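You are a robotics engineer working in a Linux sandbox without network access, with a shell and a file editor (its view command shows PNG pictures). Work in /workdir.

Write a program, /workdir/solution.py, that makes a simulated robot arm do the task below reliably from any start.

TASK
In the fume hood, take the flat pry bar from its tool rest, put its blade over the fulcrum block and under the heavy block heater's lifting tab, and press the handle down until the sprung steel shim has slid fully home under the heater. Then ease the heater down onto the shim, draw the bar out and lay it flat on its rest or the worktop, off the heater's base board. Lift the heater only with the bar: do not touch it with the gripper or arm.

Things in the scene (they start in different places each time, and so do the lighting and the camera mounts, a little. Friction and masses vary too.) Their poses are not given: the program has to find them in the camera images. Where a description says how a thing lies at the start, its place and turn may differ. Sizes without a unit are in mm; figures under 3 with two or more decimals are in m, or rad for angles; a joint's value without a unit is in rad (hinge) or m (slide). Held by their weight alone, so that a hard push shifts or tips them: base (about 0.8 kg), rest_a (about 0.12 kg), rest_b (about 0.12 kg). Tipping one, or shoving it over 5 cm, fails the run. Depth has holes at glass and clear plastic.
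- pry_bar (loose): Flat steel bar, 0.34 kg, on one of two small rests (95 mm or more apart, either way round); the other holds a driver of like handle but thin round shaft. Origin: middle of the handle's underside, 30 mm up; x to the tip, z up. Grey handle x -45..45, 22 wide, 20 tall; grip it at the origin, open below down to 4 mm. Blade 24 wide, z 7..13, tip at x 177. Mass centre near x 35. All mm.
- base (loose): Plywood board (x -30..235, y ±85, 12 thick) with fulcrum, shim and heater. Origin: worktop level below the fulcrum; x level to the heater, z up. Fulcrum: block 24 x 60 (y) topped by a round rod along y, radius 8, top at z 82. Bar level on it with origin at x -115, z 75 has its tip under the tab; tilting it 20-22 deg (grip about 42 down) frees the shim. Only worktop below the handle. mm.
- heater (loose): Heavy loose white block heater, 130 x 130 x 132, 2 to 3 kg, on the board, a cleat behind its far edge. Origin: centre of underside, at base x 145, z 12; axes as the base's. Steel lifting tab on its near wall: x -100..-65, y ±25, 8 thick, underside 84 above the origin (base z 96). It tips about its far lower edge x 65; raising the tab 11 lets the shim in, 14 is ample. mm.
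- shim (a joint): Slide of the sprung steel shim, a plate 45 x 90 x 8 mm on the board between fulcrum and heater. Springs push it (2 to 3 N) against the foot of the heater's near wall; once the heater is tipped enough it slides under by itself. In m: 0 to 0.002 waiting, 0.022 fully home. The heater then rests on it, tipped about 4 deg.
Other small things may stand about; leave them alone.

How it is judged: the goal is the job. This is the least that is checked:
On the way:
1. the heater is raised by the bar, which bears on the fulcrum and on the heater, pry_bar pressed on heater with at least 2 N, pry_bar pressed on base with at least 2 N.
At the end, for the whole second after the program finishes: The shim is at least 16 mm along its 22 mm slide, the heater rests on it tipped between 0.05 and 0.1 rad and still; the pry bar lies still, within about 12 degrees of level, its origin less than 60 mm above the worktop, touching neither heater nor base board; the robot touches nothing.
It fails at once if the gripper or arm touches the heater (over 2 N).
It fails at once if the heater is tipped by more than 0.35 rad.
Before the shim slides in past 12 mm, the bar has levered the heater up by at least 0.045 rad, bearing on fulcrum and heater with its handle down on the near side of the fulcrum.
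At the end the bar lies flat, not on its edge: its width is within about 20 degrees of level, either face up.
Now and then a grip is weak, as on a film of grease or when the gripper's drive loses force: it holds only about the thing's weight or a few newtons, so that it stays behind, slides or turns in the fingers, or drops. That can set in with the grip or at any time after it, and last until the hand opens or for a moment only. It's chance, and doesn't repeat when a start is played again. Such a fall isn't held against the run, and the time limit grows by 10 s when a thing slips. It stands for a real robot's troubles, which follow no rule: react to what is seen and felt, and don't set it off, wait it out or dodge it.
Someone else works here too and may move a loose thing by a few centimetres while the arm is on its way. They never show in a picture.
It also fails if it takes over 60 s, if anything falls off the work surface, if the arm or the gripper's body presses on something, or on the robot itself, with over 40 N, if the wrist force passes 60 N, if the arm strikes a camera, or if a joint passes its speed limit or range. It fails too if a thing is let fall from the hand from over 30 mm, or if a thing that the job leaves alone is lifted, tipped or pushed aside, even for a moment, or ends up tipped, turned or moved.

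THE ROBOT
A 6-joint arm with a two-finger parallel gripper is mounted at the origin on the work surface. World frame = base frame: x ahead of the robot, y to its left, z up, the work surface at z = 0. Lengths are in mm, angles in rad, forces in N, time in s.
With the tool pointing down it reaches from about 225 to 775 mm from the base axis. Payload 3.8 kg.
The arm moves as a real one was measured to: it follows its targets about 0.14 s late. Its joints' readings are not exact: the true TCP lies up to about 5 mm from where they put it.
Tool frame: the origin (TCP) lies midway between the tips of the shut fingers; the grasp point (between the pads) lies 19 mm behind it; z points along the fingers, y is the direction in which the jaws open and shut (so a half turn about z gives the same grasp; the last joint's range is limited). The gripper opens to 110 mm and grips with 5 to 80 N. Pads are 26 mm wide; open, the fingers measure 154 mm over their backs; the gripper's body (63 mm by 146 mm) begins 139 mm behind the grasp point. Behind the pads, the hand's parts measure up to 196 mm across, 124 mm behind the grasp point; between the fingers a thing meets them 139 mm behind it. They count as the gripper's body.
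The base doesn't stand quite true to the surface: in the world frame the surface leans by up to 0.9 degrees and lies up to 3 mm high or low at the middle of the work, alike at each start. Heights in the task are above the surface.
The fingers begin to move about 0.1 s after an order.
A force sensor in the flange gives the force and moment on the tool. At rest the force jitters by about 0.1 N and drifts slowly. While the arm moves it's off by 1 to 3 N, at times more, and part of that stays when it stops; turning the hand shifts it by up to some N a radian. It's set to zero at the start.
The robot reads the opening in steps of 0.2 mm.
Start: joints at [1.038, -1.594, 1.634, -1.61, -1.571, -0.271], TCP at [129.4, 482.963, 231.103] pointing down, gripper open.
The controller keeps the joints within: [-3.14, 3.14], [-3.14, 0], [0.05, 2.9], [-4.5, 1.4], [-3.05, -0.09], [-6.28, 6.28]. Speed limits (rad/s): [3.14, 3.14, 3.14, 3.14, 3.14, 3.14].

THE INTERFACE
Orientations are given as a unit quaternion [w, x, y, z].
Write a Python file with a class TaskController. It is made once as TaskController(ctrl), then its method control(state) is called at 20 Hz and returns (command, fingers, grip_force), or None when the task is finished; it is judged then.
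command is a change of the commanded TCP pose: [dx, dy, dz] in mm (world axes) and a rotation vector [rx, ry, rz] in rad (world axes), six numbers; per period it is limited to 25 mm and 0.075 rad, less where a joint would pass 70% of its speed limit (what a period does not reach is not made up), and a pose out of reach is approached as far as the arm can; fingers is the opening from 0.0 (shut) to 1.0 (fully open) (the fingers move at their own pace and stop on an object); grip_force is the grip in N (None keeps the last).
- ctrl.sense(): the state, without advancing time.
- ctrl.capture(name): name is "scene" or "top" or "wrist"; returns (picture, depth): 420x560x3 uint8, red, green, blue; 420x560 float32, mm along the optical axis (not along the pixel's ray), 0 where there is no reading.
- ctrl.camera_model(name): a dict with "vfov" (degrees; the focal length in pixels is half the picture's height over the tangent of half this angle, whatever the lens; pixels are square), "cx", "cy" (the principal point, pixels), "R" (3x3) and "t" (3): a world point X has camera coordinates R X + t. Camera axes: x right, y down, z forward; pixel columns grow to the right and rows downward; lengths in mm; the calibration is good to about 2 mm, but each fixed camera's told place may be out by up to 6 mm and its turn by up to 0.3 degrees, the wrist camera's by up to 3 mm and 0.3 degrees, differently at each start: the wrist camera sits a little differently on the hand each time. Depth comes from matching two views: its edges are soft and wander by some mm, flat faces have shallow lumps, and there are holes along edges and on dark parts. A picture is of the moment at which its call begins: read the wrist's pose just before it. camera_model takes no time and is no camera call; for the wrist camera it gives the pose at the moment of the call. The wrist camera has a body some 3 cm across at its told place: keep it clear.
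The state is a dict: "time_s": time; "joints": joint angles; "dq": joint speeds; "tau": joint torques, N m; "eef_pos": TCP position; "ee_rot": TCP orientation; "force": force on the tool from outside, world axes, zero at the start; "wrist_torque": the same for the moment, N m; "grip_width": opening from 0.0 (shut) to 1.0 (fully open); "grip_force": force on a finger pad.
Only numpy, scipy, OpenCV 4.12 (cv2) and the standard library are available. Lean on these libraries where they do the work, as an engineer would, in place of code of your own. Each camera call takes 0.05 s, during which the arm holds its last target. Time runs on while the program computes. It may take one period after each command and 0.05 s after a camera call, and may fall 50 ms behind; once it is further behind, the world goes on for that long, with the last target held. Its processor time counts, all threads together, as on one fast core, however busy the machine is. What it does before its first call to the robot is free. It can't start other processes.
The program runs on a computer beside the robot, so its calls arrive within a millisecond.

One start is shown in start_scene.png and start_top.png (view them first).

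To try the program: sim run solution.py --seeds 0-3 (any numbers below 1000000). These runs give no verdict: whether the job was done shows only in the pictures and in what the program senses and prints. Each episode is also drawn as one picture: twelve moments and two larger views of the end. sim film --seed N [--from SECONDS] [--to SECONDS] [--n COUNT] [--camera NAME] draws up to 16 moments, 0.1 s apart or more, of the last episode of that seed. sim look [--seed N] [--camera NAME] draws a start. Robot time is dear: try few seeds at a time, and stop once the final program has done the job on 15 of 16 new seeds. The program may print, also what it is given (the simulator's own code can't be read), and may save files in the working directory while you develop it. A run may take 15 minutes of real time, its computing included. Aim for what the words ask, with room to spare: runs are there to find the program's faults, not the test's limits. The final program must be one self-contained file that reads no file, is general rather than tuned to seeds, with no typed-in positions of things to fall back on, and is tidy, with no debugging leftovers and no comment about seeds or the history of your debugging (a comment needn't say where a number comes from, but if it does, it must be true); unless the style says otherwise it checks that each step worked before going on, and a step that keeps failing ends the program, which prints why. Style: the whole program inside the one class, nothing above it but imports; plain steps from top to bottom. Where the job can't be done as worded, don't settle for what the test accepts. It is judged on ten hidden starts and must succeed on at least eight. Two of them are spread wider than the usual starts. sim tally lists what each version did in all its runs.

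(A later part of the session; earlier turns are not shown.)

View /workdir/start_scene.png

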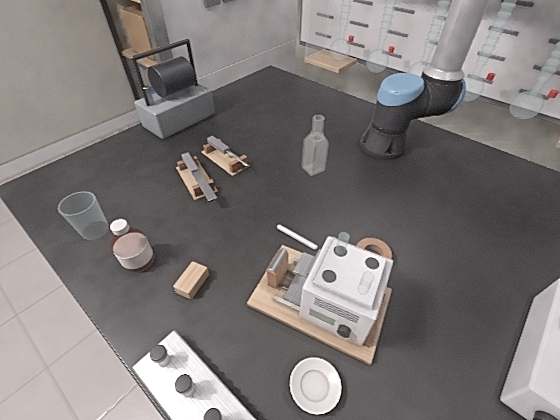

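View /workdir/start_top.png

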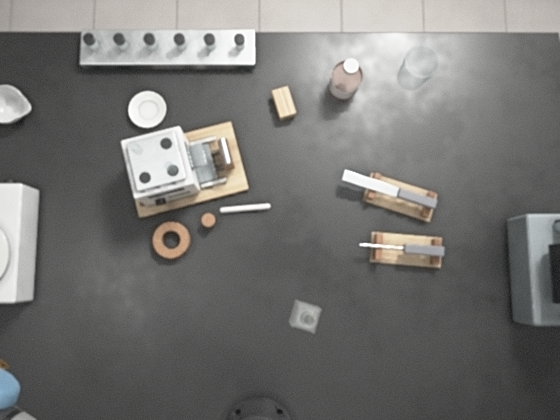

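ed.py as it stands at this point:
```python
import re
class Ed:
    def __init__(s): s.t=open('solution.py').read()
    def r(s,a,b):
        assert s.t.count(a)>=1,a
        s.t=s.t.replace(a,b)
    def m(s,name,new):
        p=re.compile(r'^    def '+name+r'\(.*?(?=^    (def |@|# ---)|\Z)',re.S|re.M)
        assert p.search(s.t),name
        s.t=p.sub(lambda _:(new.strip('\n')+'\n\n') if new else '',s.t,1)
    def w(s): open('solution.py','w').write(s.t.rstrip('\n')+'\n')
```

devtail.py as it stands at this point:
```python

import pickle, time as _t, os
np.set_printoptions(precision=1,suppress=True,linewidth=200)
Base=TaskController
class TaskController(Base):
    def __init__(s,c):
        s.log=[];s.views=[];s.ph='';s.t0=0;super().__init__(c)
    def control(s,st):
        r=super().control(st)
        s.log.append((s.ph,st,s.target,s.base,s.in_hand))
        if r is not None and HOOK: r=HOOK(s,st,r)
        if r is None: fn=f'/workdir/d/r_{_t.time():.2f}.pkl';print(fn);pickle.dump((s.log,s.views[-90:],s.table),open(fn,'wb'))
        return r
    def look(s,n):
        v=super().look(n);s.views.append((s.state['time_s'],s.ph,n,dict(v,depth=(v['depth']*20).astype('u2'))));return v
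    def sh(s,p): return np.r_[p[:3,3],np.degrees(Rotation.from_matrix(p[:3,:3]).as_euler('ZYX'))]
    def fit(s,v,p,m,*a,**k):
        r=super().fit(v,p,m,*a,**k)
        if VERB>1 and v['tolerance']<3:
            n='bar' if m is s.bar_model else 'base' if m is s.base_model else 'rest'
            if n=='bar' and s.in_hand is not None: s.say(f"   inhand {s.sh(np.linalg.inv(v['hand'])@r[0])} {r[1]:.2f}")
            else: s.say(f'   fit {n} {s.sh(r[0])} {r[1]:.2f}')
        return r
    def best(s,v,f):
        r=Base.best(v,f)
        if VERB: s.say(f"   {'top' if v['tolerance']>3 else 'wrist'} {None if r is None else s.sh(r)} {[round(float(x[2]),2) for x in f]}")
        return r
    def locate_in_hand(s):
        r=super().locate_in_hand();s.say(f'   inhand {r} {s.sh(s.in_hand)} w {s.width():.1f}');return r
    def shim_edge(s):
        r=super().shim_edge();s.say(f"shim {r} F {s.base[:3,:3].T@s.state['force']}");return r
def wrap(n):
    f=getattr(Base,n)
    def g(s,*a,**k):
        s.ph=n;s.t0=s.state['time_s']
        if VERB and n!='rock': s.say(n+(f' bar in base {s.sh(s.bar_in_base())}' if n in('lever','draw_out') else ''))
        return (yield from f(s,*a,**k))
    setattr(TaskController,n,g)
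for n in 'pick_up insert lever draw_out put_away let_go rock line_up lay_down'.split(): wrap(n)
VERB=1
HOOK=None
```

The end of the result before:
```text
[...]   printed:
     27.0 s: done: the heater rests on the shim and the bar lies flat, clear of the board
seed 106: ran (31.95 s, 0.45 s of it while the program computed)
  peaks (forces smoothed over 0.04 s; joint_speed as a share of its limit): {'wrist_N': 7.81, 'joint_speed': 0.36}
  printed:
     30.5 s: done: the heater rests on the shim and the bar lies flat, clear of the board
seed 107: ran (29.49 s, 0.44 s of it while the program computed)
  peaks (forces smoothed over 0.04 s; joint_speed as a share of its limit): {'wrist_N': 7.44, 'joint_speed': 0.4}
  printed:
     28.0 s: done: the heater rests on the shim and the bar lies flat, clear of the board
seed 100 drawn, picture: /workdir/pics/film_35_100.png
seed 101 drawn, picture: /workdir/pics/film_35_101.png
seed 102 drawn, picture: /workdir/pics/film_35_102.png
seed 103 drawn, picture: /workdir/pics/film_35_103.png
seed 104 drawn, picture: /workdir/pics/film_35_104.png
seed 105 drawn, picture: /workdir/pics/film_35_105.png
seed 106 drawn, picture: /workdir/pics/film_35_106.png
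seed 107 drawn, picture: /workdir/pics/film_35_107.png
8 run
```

```bash
cd /workdir; sim film --seed 101 --from 13.5 --to 23 --n 16 --camera wrist
```

View /workdir/pics/film_35_101.png

```text
picture: /workdir/pics/part_2_101.png
```

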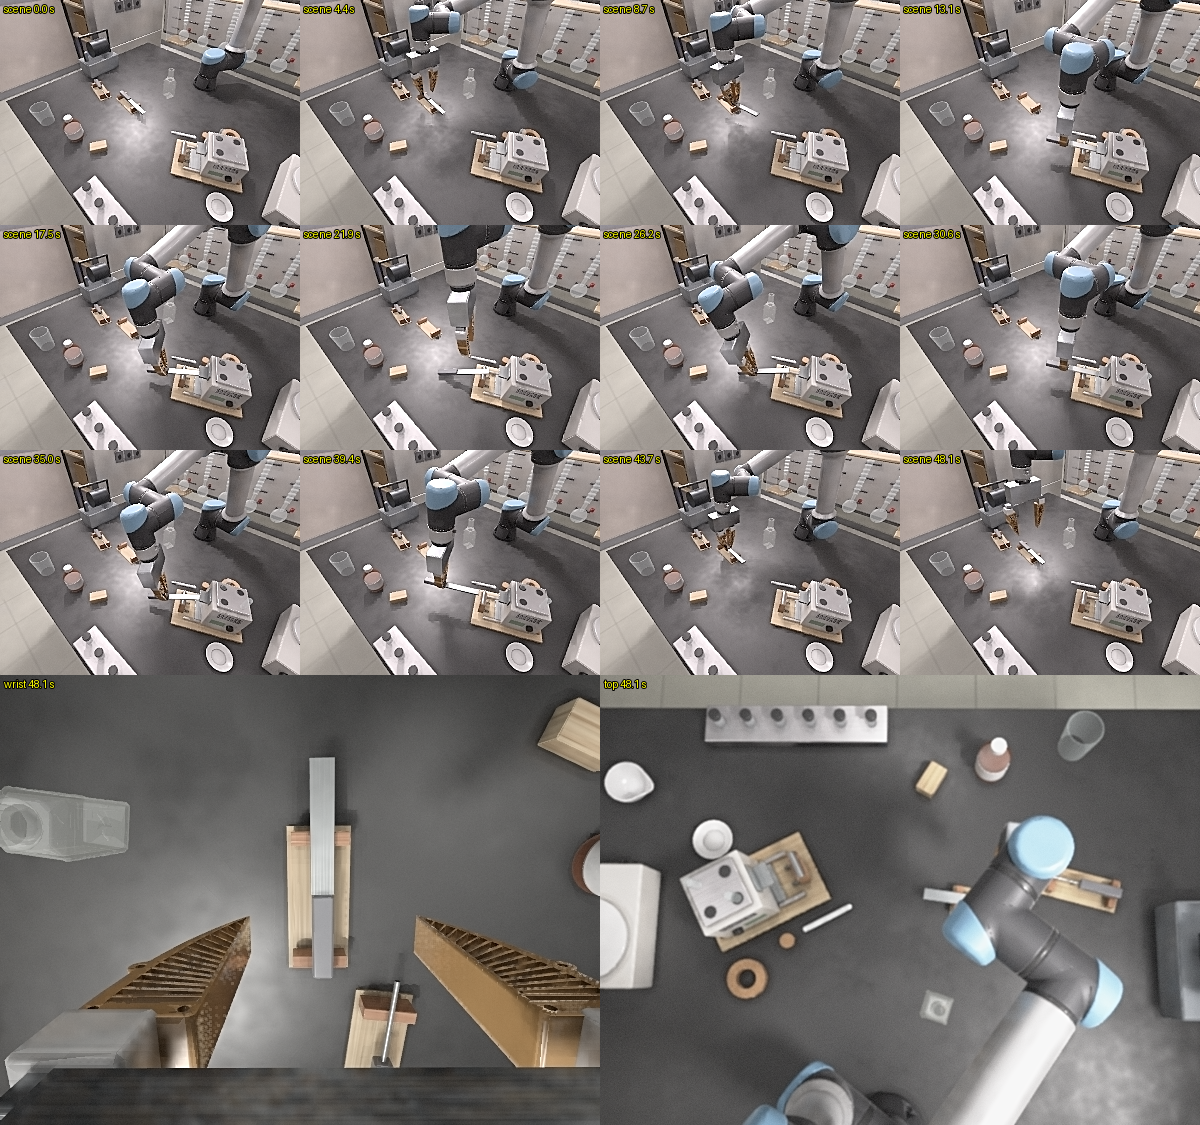

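View /workdir/pics/part_2_101.png

```bash
cd /workdir; sed -i 's/w {s.width():.1f}/w {s.state["grip_width"]*110:.1f}/' devtail.py; cat solution.py devtail.py > dev.py; sim run dev.py --seeds 101
```

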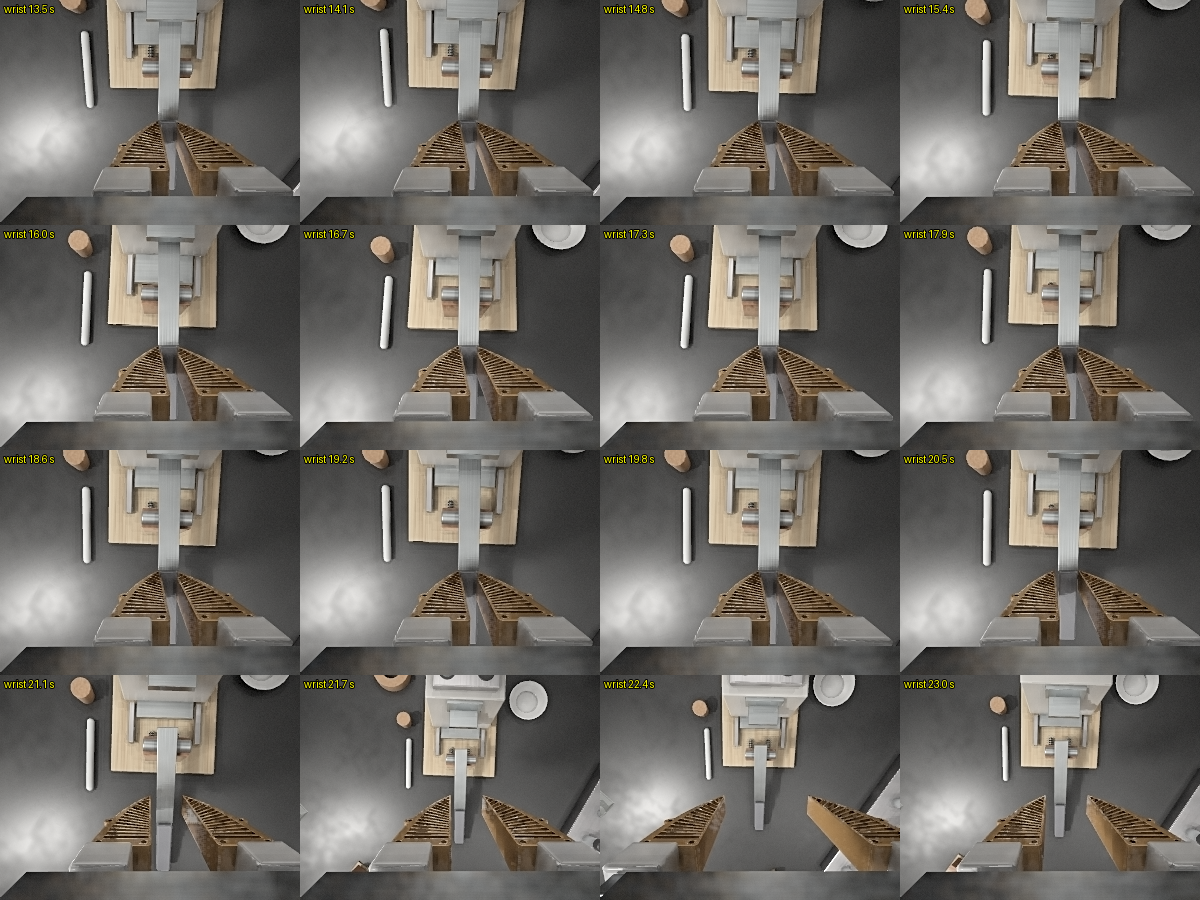

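```text
seed 101: ran (30.31 s, 0.61 s of it while the program computed)
  peaks (forces smoothed over 0.04 s; joint_speed as a share of its limit): {'wrist_N': 9.32, 'joint_speed': 0.4}
  printed:
      0.0 s:    top [554.3 197.4  -5.3 118.1  -0.4   0.4] [0.16, 0.13, 0.43, 0.18]
      0.0 s:    top [ 477.2 -246.6   21.9   82.2   -0.5    0.5] [0.49, 0.43]
      0.0 s: pick_up
      3.3 s:    wrist [ 477.3 -248.6   29.    83.    -0.4    0.5] [0.69, 0.69, 0.45]
      4.5 s:    wrist [ 476.3 -248.4   29.2   82.6   -0.5    0.5] [0.72]
      6.1 s:    wrist [ 475.4 -248.3   29.3   81.7   -0.4    0.6] [0.52]
      6.1 s:    inhand True [-28.    0.9  10.2  -0.9   0.1  -0. ] w 19.4
      6.8 s:    wrist [ 474.2 -248.    36.8   81.9   -0.4    0.6] [0.52]
      7.6 s: insert
      7.6 s: line_up
      7.6 s:    top [552.4 194.6  -5.5 116.5  -0.4   0.4] [0.14, 0.12, 0.48, 0.15]
     10.0 s:    wrist [625.   51.2  93.2 116.5 -17.5   0.4] [0.52]
     10.1 s:    wrist [555.5 198.5   0.9 117.3  -0.4   0.4] [0.12]
     11.2 s:    wrist [554.6 199.8   1.  118.3  -0.4   0.4] [0.11]
     11.2 s:    wrist [624.8  65.7  79.5 116.9  -0.4   0.4] [0.51]
     13.1 s:    wrist [554.9 198.3   1.3 118.1  -0.4   0.4] [0.22]
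     13.1 s:    wrist [605.3 106.5  79.  118.9  -0.3   0.4] [0.46]
     13.2 s: shim 37.0 F [-0.5  2.6 -3.6]
     13.8 s: lever bar in base [-105.5    0.    75.3    0.2   -0.     0. ]
     16.7 s: shim 57.5 F [-2.8  2.3  1.7]
     18.8 s: shim 57.5 F [-0.2  2.8 -3.3]
     18.8 s: draw_out bar in base [-104.7    0.2   64.1   -0.    -5.8    0. ]
     18.9 s:    wrist [604.6 105.8  64.7 118.1  -6.1   0.4] [0.49]
     18.9 s:    inhand True [-28.1   0.9  10.2  -0.3   0.2  -0. ] w 19.4
     21.5 s: put_away
     24.0 s:    wrist [ 471.3 -292.    97.1   82.6   -0.2    0.6] [0.51]
     24.0 s:    wrist [ 475.7 -249.1   29.9   81.7   -0.1    0.5] [0.24, 0.25]
     24.0 s: lay_down
     28.8 s:    wrist [ 476.1 -249.7   29.    81.5   -0.5    0.5] [0.66, 0.65, 0.43]
     28.8 s: done: the heater rests on the shim and the bar lies flat, clear of the board
    /workdir/d/r_1799221759.75.pkl
seed 101 drawn, picture: /workdir/pics/film_36_101.png
1 run
```

```bash
cd /workdir; python3 - <<'E'
from ed import *
e=Ed()
e.m('shim_is_home','')
e.m('shim_edge','''
    def shim_travel(self):
        """How far the shim has slid, from where the bare board ends behind it; 0 if it is not seen."""
        x, y, z = self.apply(np.linalg.inv(self.base), self.cloud(self.look("wrist"))).T
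        lanes = (x > 20) & (x < 75) & (abs(y) > 28) & (abs(y) < 42) & (abs(z - 16) < 9)
        x, raised = x[lanes], z[lanes] > 16
        if raised.sum() < 20:
            return 0
        edges = np.arange(25, 70, 0.5)
        return edges[np.argmax([np.sum((x > edge) == raised) for edge in edges])] - self.SHIM_EDGE
''')
e.r("        self.shim_start, self.shim_home = self.SHIM_EDGE, False\n","        self.shim_home = False\n")
e.r('''        edge = self.shim_edge()
        self.shim_start = edge if abs(edge - self.SHIM_EDGE) < 4 else self.SHIM_EDGE
''','')
e.r('''            if self.shim_is_home():
                break
        yield from self.rock(angle, 0.1)
        yield from self.settle()
        self.shim_home = self.shim_is_home()
''','''            if self.shim_travel() > self.SHIM_HOME + 2:
                break
        yield from self.rock(angle, 0.1)
        yield from self.settle()
        travel = self.shim_travel()
        self.say(f"pressed to {degrees} degrees and eased back; the shim is seen {travel:.0f} mm in")
        self.shim_home = travel > self.SHIM_HOME
''')
e.r('''            self.shim_home = self.shim_home or self.shim_is_home()
            # Under a raised tab the bar would slide off the rod if it were left there.
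            if self.shim_home and self.holding():
''','''            travel = self.shim_travel()
            self.shim_home = self.shim_home or travel > self.SHIM_HOME
            # Under a raised tab the bar would slide off the rod if it were left there.
            if self.holding() and (self.shim_home or travel > 6):
''')
e.r("reach = self.TIP_X - over_rod - self.ROD_RADIUS * self.PARK_ANGLE","reach = min(self.TIP_X - over_rod - self.ROD_RADIUS * self.PARK_ANGLE, self.REACH)")
e.m('rock','''
    def rock(self, start, end):
        """Roll the bar on the fulcrum from one angle to another."""
        def path(share):
            angle = start + share * (end - start)
            return self.on_fulcrum(angle, reach=self.REACH + self.FEED * angle) @ np.linalg.inv(self.in_hand)

        arrived = yield from self.follow(path, 0.25 + abs(end - start) / 0.2, limit=35, watch=True)
        self.require(arrived, "the lever took too much force")
''')
e.r("    PARK_ANGLE =","    FEED = 16            # more reach per radian of tilt, as the rising tab draws away\n    PARK_ANGLE =")
e.r("    PRESS_DEGREES = (20.5, 22.5, 24)","    SHIM_HOME = 16.5     # least reading taken for its full 22 mm; readings are good to about 3 mm\n    PRESS_DEGREES = (20.5, 22, 23.5)")
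e.r('''"""Move the held bar to a pose. Without a limit of its own, any contact is a fault."""''','''"""Move the held bar to a pose. In a watched move with no limit given, a collision is a fault."""''')
e.r('''        scores = fftconvolve(np.pad(ridges, 30)[None], self.ridge_kernels, "valid", axes=(1, 2))
''','''        pad = 30
        scores = fftconvolve(np.pad(ridges, pad)[None], self.ridge_kernels, "valid", axes=(1, 2))
''')
e.r("np.array(cell) + 42 - 30","np.array(cell) + self.ridge_kernels.shape[1] // 2 - pad")
e.w()
E
sim run solution.py --seeds 200-207
```

```text
seed 200: ran (30.79 s, 0.34 s of it while the program computed)
  peaks (forces smoothed over 0.04 s; joint_speed as a share of its limit): {'wrist_N': 9.99, 'joint_speed': 0.39}
  printed:
     19.2 s: pressed to 20.5 degrees and eased back; the shim is seen 21 mm in
     29.4 s: done: the heater rests on the shim and the bar lies flat, clear of the board
seed 201: ran (28.2 s, 0.5 s of it while the program computed)
  peaks (forces smoothed over 0.04 s; joint_speed as a share of its limit): {'wrist_N': 11.71, 'joint_speed': 0.52}
  printed:
     18.0 s: pressed to 20.5 degrees and eased back; the shim is seen 23 mm in
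     26.8 s: done: the heater rests on the shim and the bar lies flat, clear of the board
seed 202: ran (35.14 s, 0.69 s of it while the program computed)
  peaks (forces smoothed over 0.04 s; joint_speed as a share of its limit): {'wrist_N': 10.41, 'joint_speed': 0.42}
  printed:
      6.8 s: the bar slipped in the fingers
     24.2 s: pressed to 20.5 degrees and eased back; the shim is seen 20 mm in
     33.7 s: done: the heater rests on the shim and the bar lies flat, clear of the board
seed 203: ran (37.24 s, 0.59 s of it while the program computed)
  peaks (forces smoothed over 0.04 s; joint_speed as a share of its limit): {'wrist_N': 11.19, 'joint_speed': 0.42}
  printed:
      7.3 s: the bar slipped in the fingers
     25.3 s: pressed to 20.5 degrees and eased back; the shim is seen 22 mm in
     35.7 s: done: the heater rests on the shim and the bar lies flat, clear of the board
seed 204: ran (31.69 s, 0.59 s of it while the program computed)
  peaks (forces smoothed over 0.04 s; joint_speed as a share of its limit): {'wrist_N': 13.76, 'joint_speed': 0.47}
  printed:
     19.5 s: pressed to 20.5 degrees and eased back; the shim is seen 23 mm in
     30.0 s: done: the heater rests on the shim and the bar lies flat, clear of the board
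seed 205: ran (30.35 s, 0.4 s of it while the program computed)
  peaks (forces smoothed over 0.04 s; joint_speed as a share of its limit): {'wrist_N': 11.16, 'joint_speed': 0.43}
  printed:
     18.8 s: pressed to 20.5 degrees and eased back; the shim is seen 20 mm in
     28.8 s: done: the heater rests on the shim and the bar lies flat, clear of the board
seed 206: ran (28.62 s, 0.88 s of it while the program computed)
  peaks (forces smoothed over 0.04 s; joint_speed as a share of its limit): {'wrist_N': 11.79, 'joint_speed': 0.57}
  printed:
     18.1 s: pressed to 20.5 degrees and eased back; the shim is seen 21 mm in
     27.1 s: done: the heater rests on the shim and the bar lies flat, clear of the board
seed 207: ran (29.64 s, 0.94 s of it while the program computed)
  peaks (forces smoothed over 0.04 s; joint_speed as a share of its limit): {'wrist_N': 12.99, 'joint_speed': 0.38}
  printed:
     18.8 s: pressed to 20.5 degrees and eased back; the shim is seen 21 mm in
     28.1 s: done: the heater rests on the shim and the bar lies flat, clear of the board
seed 200 drawn, picture: /workdir/pics/film_44_200.png
seed 201 drawn, picture: /workdir/pics/film_44_201.png
seed 202 drawn, picture: /workdir/pics/film_44_202.png
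seed 203 drawn, picture: /workdir/pics/film_44_203.png
seed 204 drawn, picture: /workdir/pics/film_44_204.png
seed 205 drawn, picture: /workdir/pics/film_44_205.png
seed 206 drawn, picture: /workdir/pics/film_44_206.png
seed 207 drawn, picture: /workdir/pics/film_44_207.png
8 run
```

```bash
cd /workdir; sim run solution.py --seeds 208-215
```

```text
seed 208: ran (30.96 s, 0.96 s of it while the program computed)
  peaks (forces smoothed over 0.04 s; joint_speed as a share of its limit): {'wrist_N': 8.61, 'joint_speed': 0.4}
  printed:
     19.6 s: pressed to 20.5 degrees and eased back; the shim is seen 22 mm in
     29.5 s: done: the heater rests on the shim and the bar lies flat, clear of the board
seed 209: ran (29.09 s, 0.69 s of it while the program computed)
  peaks (forces smoothed over 0.04 s; joint_speed as a share of its limit): {'wrist_N': 9.25, 'joint_speed': 0.45}
  printed:
     18.4 s: pressed to 20.5 degrees and eased back; the shim is seen 22 mm in
     27.6 s: done: the heater rests on the shim and the bar lies flat, clear of the board
seed 210: ran (31.16 s, 0.76 s of it while the program computed)
  peaks (forces smoothed over 0.04 s; joint_speed as a share of its limit): {'wrist_N': 7.03, 'joint_speed': 0.45}
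  printed:
     19.5 s: pressed to 20.5 degrees and eased back; the shim is seen 21 mm in
     29.7 s: done: the heater rests on the shim and the bar lies flat, clear of the board
seed 211: ran (31.49 s, 0.69 s of it while the program computed)
  peaks (forces smoothed over 0.04 s; joint_speed as a share of its limit): {'wrist_N': 10.81, 'joint_speed': 0.44}
  printed:
     19.6 s: pressed to 20.5 degrees and eased back; the shim is seen 21 mm in
     30.0 s: done: the heater rests on the shim and the bar lies flat, clear of the board
seed 212: ran (29.18 s, 0.43 s of it while the program computed)
  peaks (forces smoothed over 0.04 s; joint_speed as a share of its limit): {'wrist_N': 7.54, 'joint_speed': 0.39}
  printed:
     18.6 s: pressed to 20.5 degrees and eased back; the shim is seen 22 mm in
     27.7 s: done: the heater rests on the shim and the bar lies flat, clear of the board
seed 213: ran (29.61 s, 0.51 s of it while the program computed)
  peaks (forces smoothed over 0.04 s; joint_speed as a share of its limit): {'wrist_N': 10.05, 'joint_speed': 0.47}
  printed:
     18.5 s: pressed to 20.5 degrees and eased back; the shim is seen 22 mm in
     28.1 s: done: the heater rests on the shim and the bar lies flat, clear of the board
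seed 214: ran (32.03 s, 0.43 s of it while the program computed)
  peaks (forces smoothed over 0.04 s; joint_speed as a share of its limit): {'wrist_N': 7.31, 'joint_speed': 0.38}
  printed:
     19.7 s: pressed to 20.5 degrees and eased back; the shim is seen 21 mm in
     30.6 s: done: the heater rests on the shim and the bar lies flat, clear of the board
seed 215: ran (29.86 s, 0.31 s of it while the program computed)
  peaks (forces smoothed over 0.04 s; joint_speed as a share of its limit): {'wrist_N': 8.48, 'joint_speed': 0.37}
  printed:
     18.9 s: pressed to 20.5 degrees and eased back; the shim is seen 22 mm in
     28.5 s: done: the heater rests on the shim and the bar lies flat, clear of the board
seed 208 drawn, picture: /workdir/pics/film_52_208.png
seed 209 drawn, picture: /workdir/pics/film_52_209.png
seed 210 drawn, picture: /workdir/pics/film_52_210.png
seed 211 drawn, picture: /workdir/pics/film_52_211.png
seed 212 drawn, picture: /workdir/pics/film_52_212.png
seed 213 drawn, picture: /workdir/pics/film_52_213.png
seed 214 drawn, picture: /workdir/pics/film_52_214.png
seed 215 drawn, picture: /workdir/pics/film_52_215.png
8 run
```

```bash
cd /workdir; python3 -c "
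import cv2,glob,numpy as np
I=[cv2.imread(glob.glob(f'pics/film_*_{s}.png')[0]) for s in range(200,216)]
T=[cv2.resize(i[675:],(900,338)) for i in I]
for k in (0,1): cv2.imwrite(f'e{k}.png',np.vstack([np.hstack(T[j:j+2]) for j in range(8*k,8*k+8,2)]))
"; sim film --seed 211 --from 14 --to 22 --n 12 --camera wrist; sim tally | tail -8; grep -n -i "seed\|debug\|pickle" solution.py; awk 'length>120' solution.py
```

View /workdir/e0.png

View /workdir/e1.png

View /workdir/pics/part_3_211.png

```text
picture: /workdir/pics/part_3_211.png
version 3, dev.py: 7 runs, on seeds 1-7; peak wrist force 12 N, highest fall 0 mm, largest shift of a thing to be left alone 0 mm
version 4, devi.py: 6 runs, on seeds 8-13; peak wrist force 33 N, highest fall 57 mm, largest shift of a thing to be left alone 3 mm
version 5, devi.py: 2 runs, on seeds 14-15; peak wrist force 11 N, highest fall 44 mm, largest shift of a thing to be left alone 0 mm
version 6, devi.py: 4 runs, on seeds 16-19; peak wrist force 9 N, highest fall 54 mm, largest shift of a thing to be left alone 0 mm
version 7, devi.py: 4 runs, on seeds 20-23; peak wrist force 10 N, highest fall 4 mm, largest shift of a thing to be left alone 0 mm
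version 8, solution.py: 8 runs, on seeds 100-107; peak wrist force 14 N, highest fall 7 mm, largest shift of a thing to be left alone 76 mm
version 9, dev.py: 1 runs, on seeds 101; peak wrist force 9 N, highest fall 0 mm, largest shift of a thing to be left alone 0 mm
version 10, solution.py as it stands: 16 runs, on seeds 200-215; peak wrist force 14 N, highest fall 0 mm, largest shift of a thing to be left alone 0 mm
```

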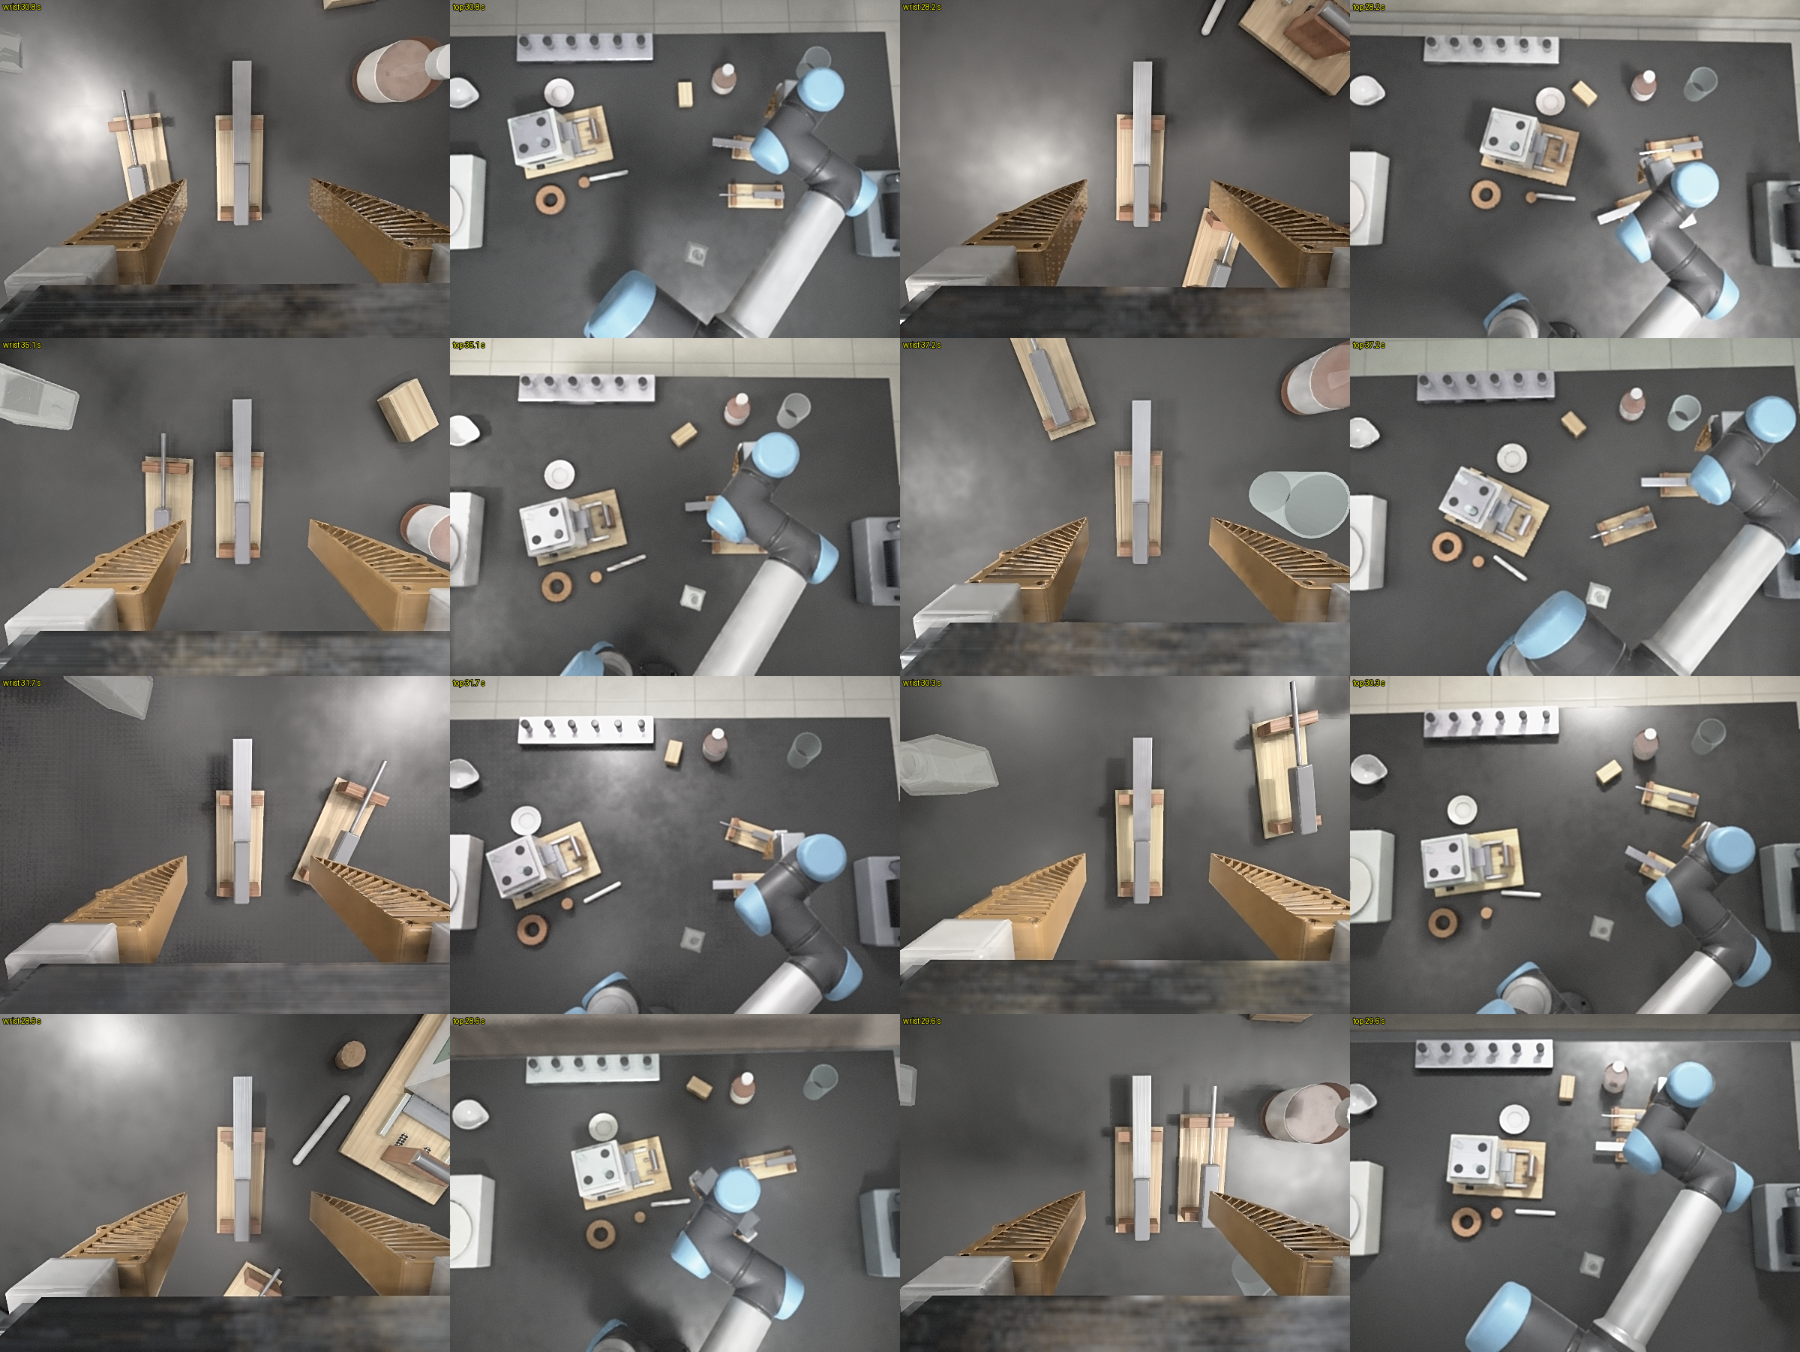

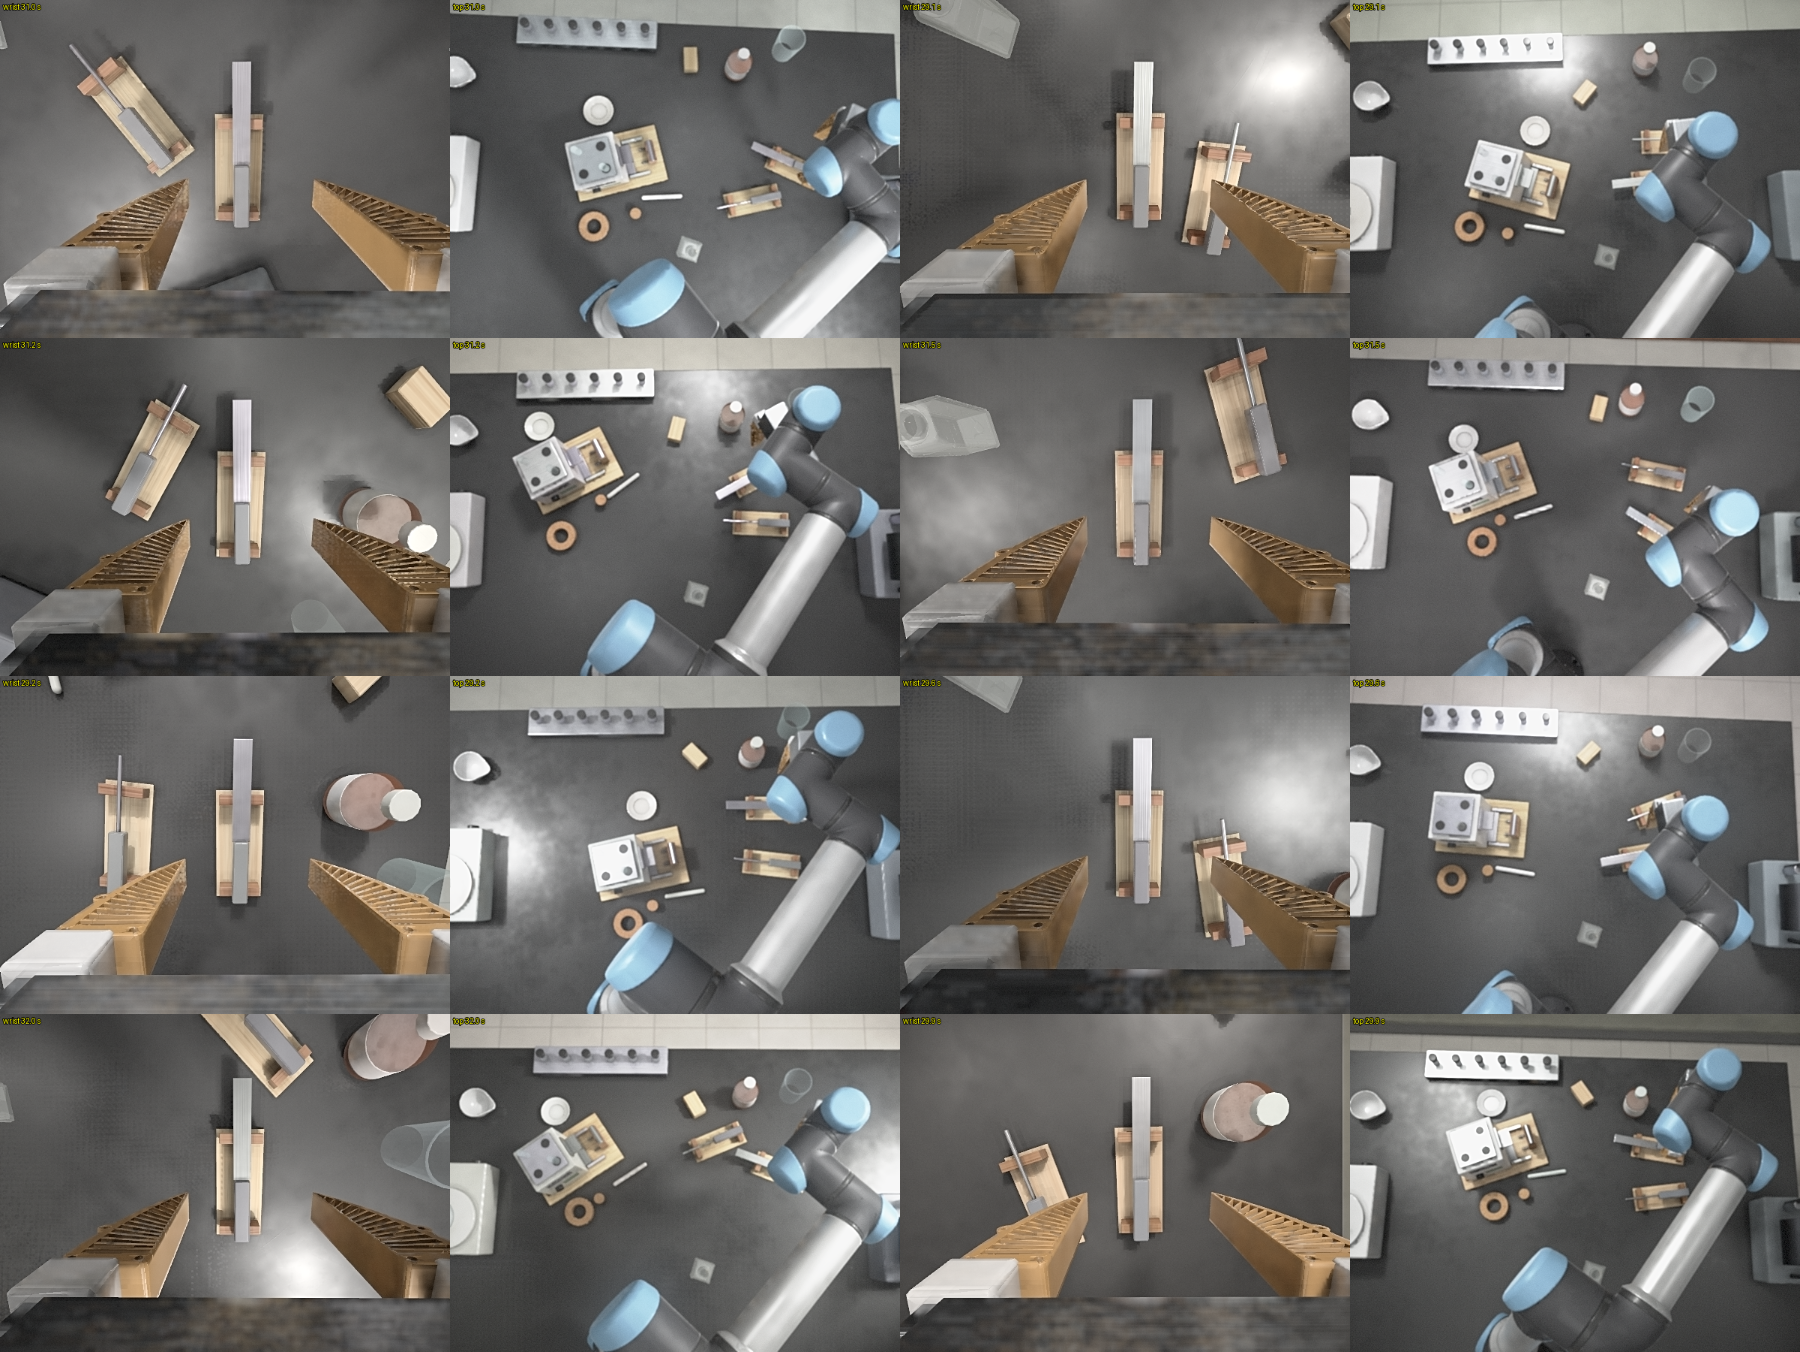

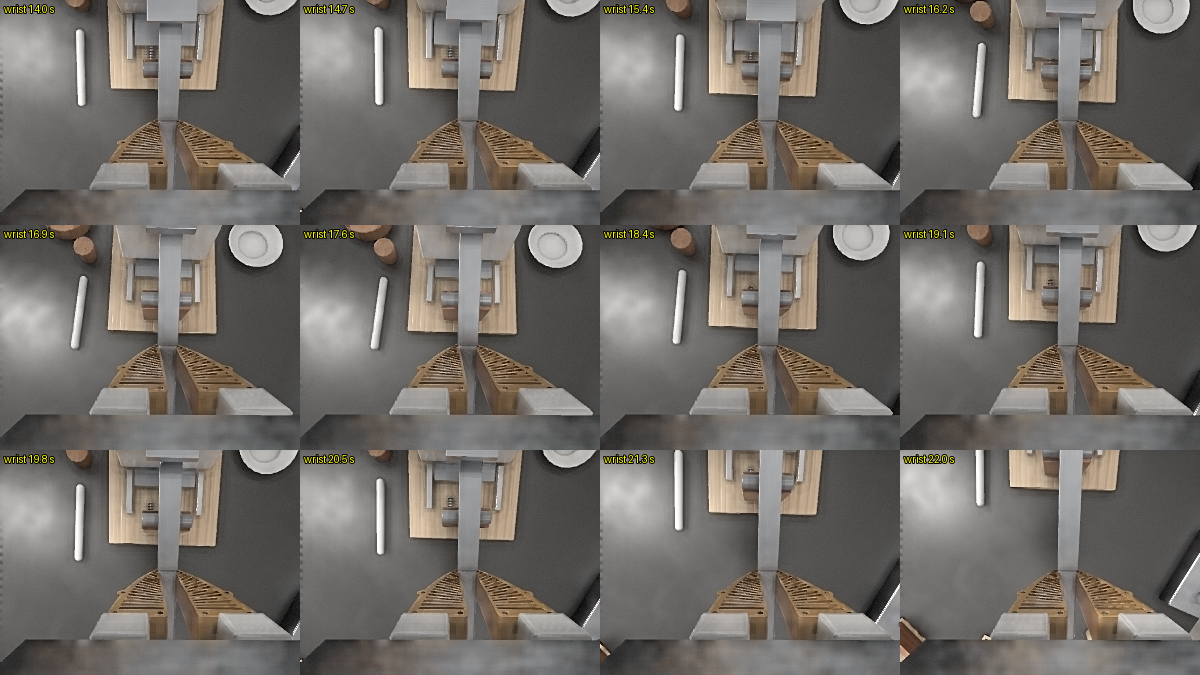

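```bash
cd /workdir; python3 -c "
import cv2,glob,numpy as np
R=[]
for s in range(100,108):
    i=cv2.imread(f'pics/film_35_{s}.png');a=i[:225,:300];b=i[450:675,900:]
    r=cv2.resize(np.hstack([a,b]),None,fx=1.5,fy=1.5);cv2.putText(r,str(s),(5,330),0,1,(0,0,255),2);R.append(r)
cv2.imwrite('e0.png',np.vstack([np.hstack(R[j:j+2]) for j in range(0,8,2)]))
"; sim tally
```

View /workdir/e0.png

```text
version 1, probe.py: 3 runs, on seeds 1-3; peak wrist force 0 N, highest fall 0 mm, largest shift of a thing to be left alone 0 mm
version 2, probe.py: 1 runs, on seeds 1; peak wrist force 5 N, highest fall 0 mm, largest shift of a thing to be left alone 0 mm
version 3, dev.py: 7 runs, on seeds 1-7; peak wrist force 12 N, highest fall 0 mm, largest shift of a thing to be left alone 0 mm
version 4, devi.py: 6 runs, on seeds 8-13; peak wrist force 33 N, highest fall 57 mm, largest shift of a thing to be left alone 3 mm
version 5, devi.py: 2 runs, on seeds 14-15; peak wrist force 11 N, highest fall 44 mm, largest shift of a thing to be left alone 0 mm
version 6, devi.py: 4 runs, on seeds 16-19; peak wrist force 9 N, highest fall 54 mm, largest shift of a thing to be left alone 0 mm
version 7, devi.py: 4 runs, on seeds 20-23; peak wrist force 10 N, highest fall 4 mm, largest shift of a thing to be left alone 0 mm
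version 8, solution.py: 8 runs, on seeds 100-107; peak wrist force 14 N, highest fall 7 mm, largest shift of a thing to be left alone 76 mm
version 9, dev.py: 1 runs, on seeds 101; peak wrist force 9 N, highest fall 0 mm, largest shift of a thing to be left alone 0 mm
version 10, solution.py as it stands: 16 runs, on seeds 200-215; peak wrist force 14 N, highest fall 0 mm, largest shift of a thing to be left alone 0 mm
```

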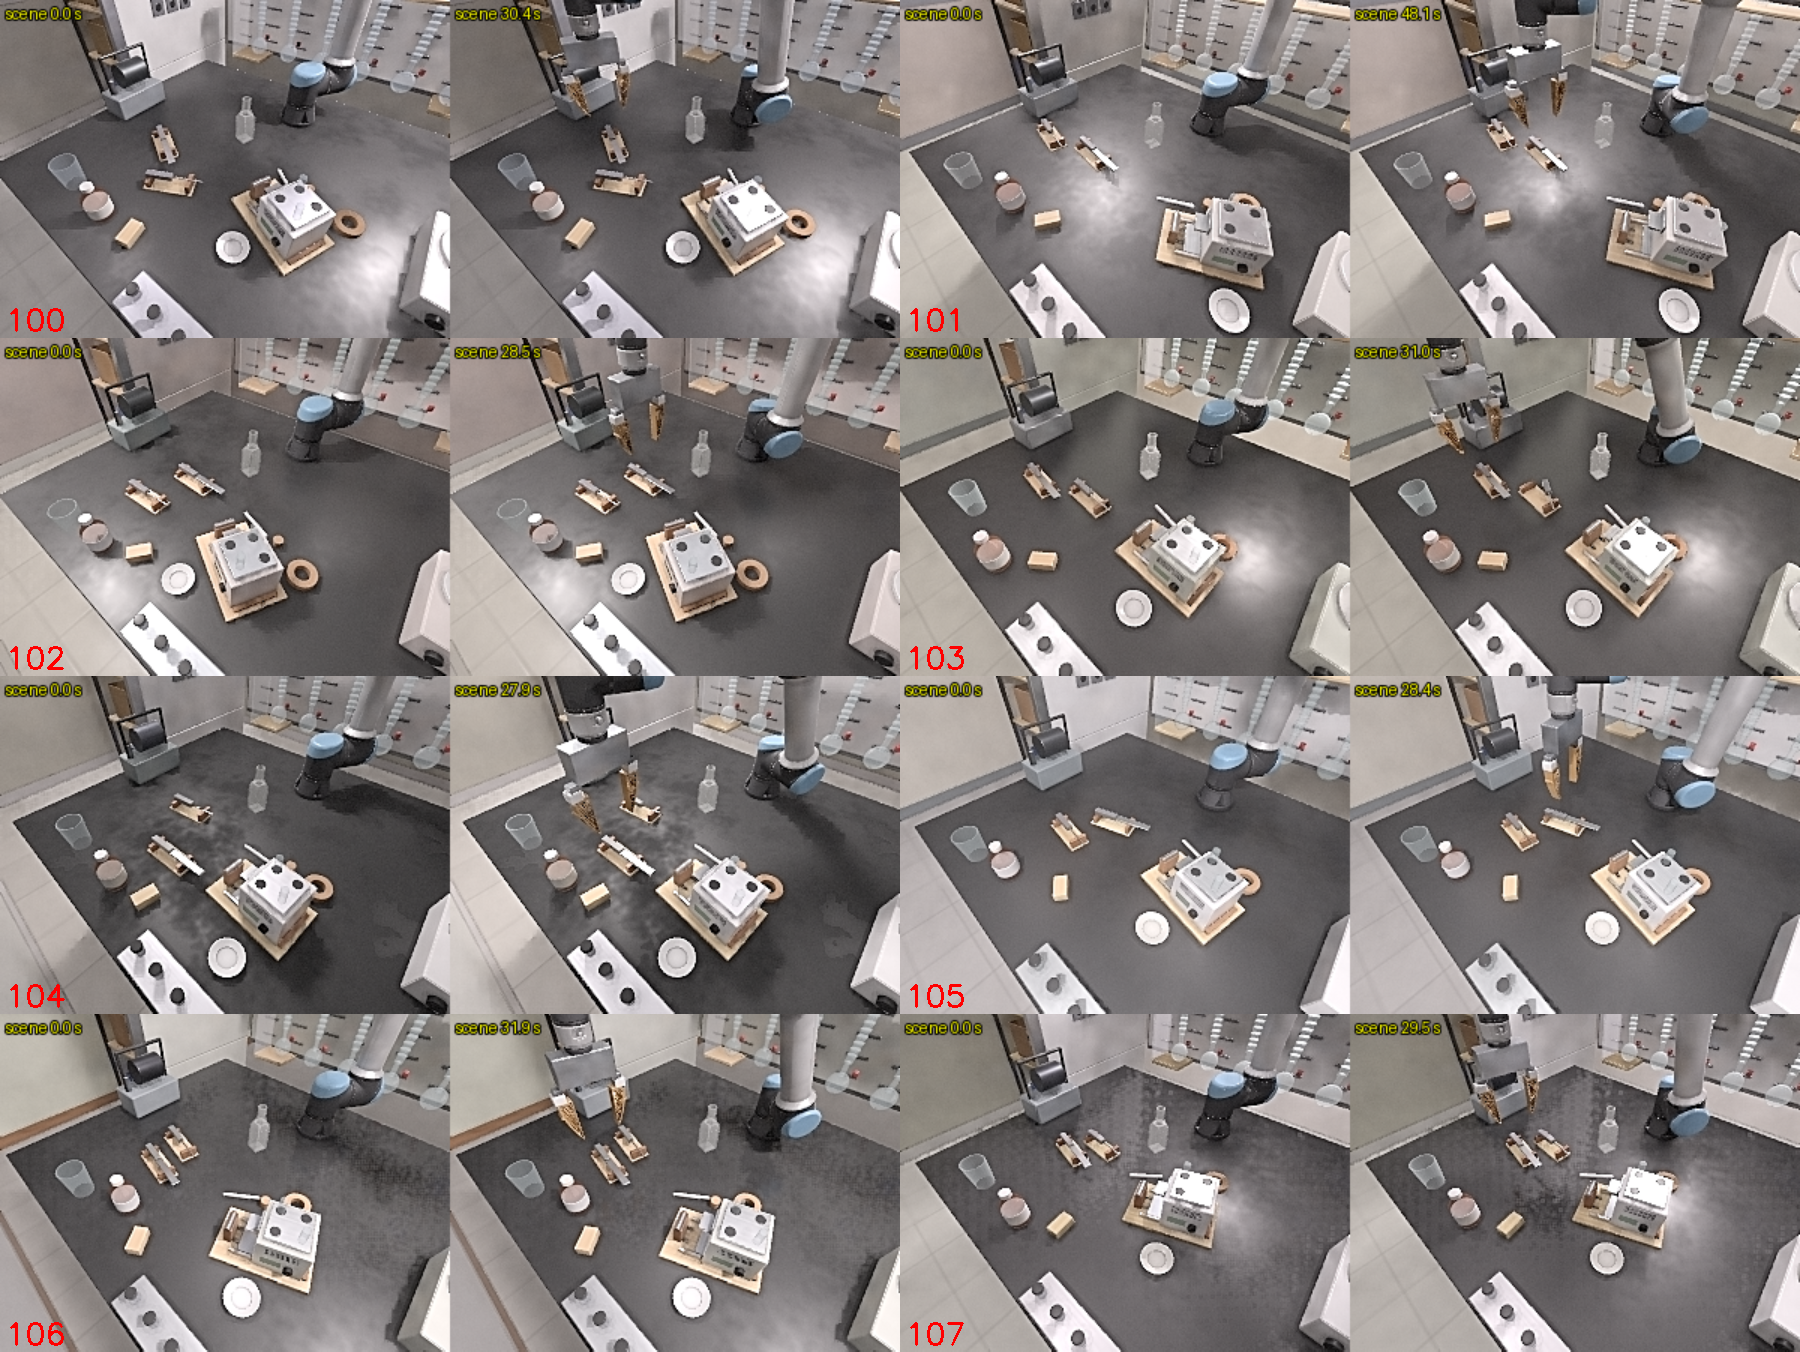

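```bash
cd /workdir; sim film --seed 103 --from 6.5 --to 26 --n 16 --camera wrist
```

View /workdir/pics/film_35_103.png

View /workdir/pics/part_4_103.png

```text
picture: /workdir/pics/part_4_103.png
```

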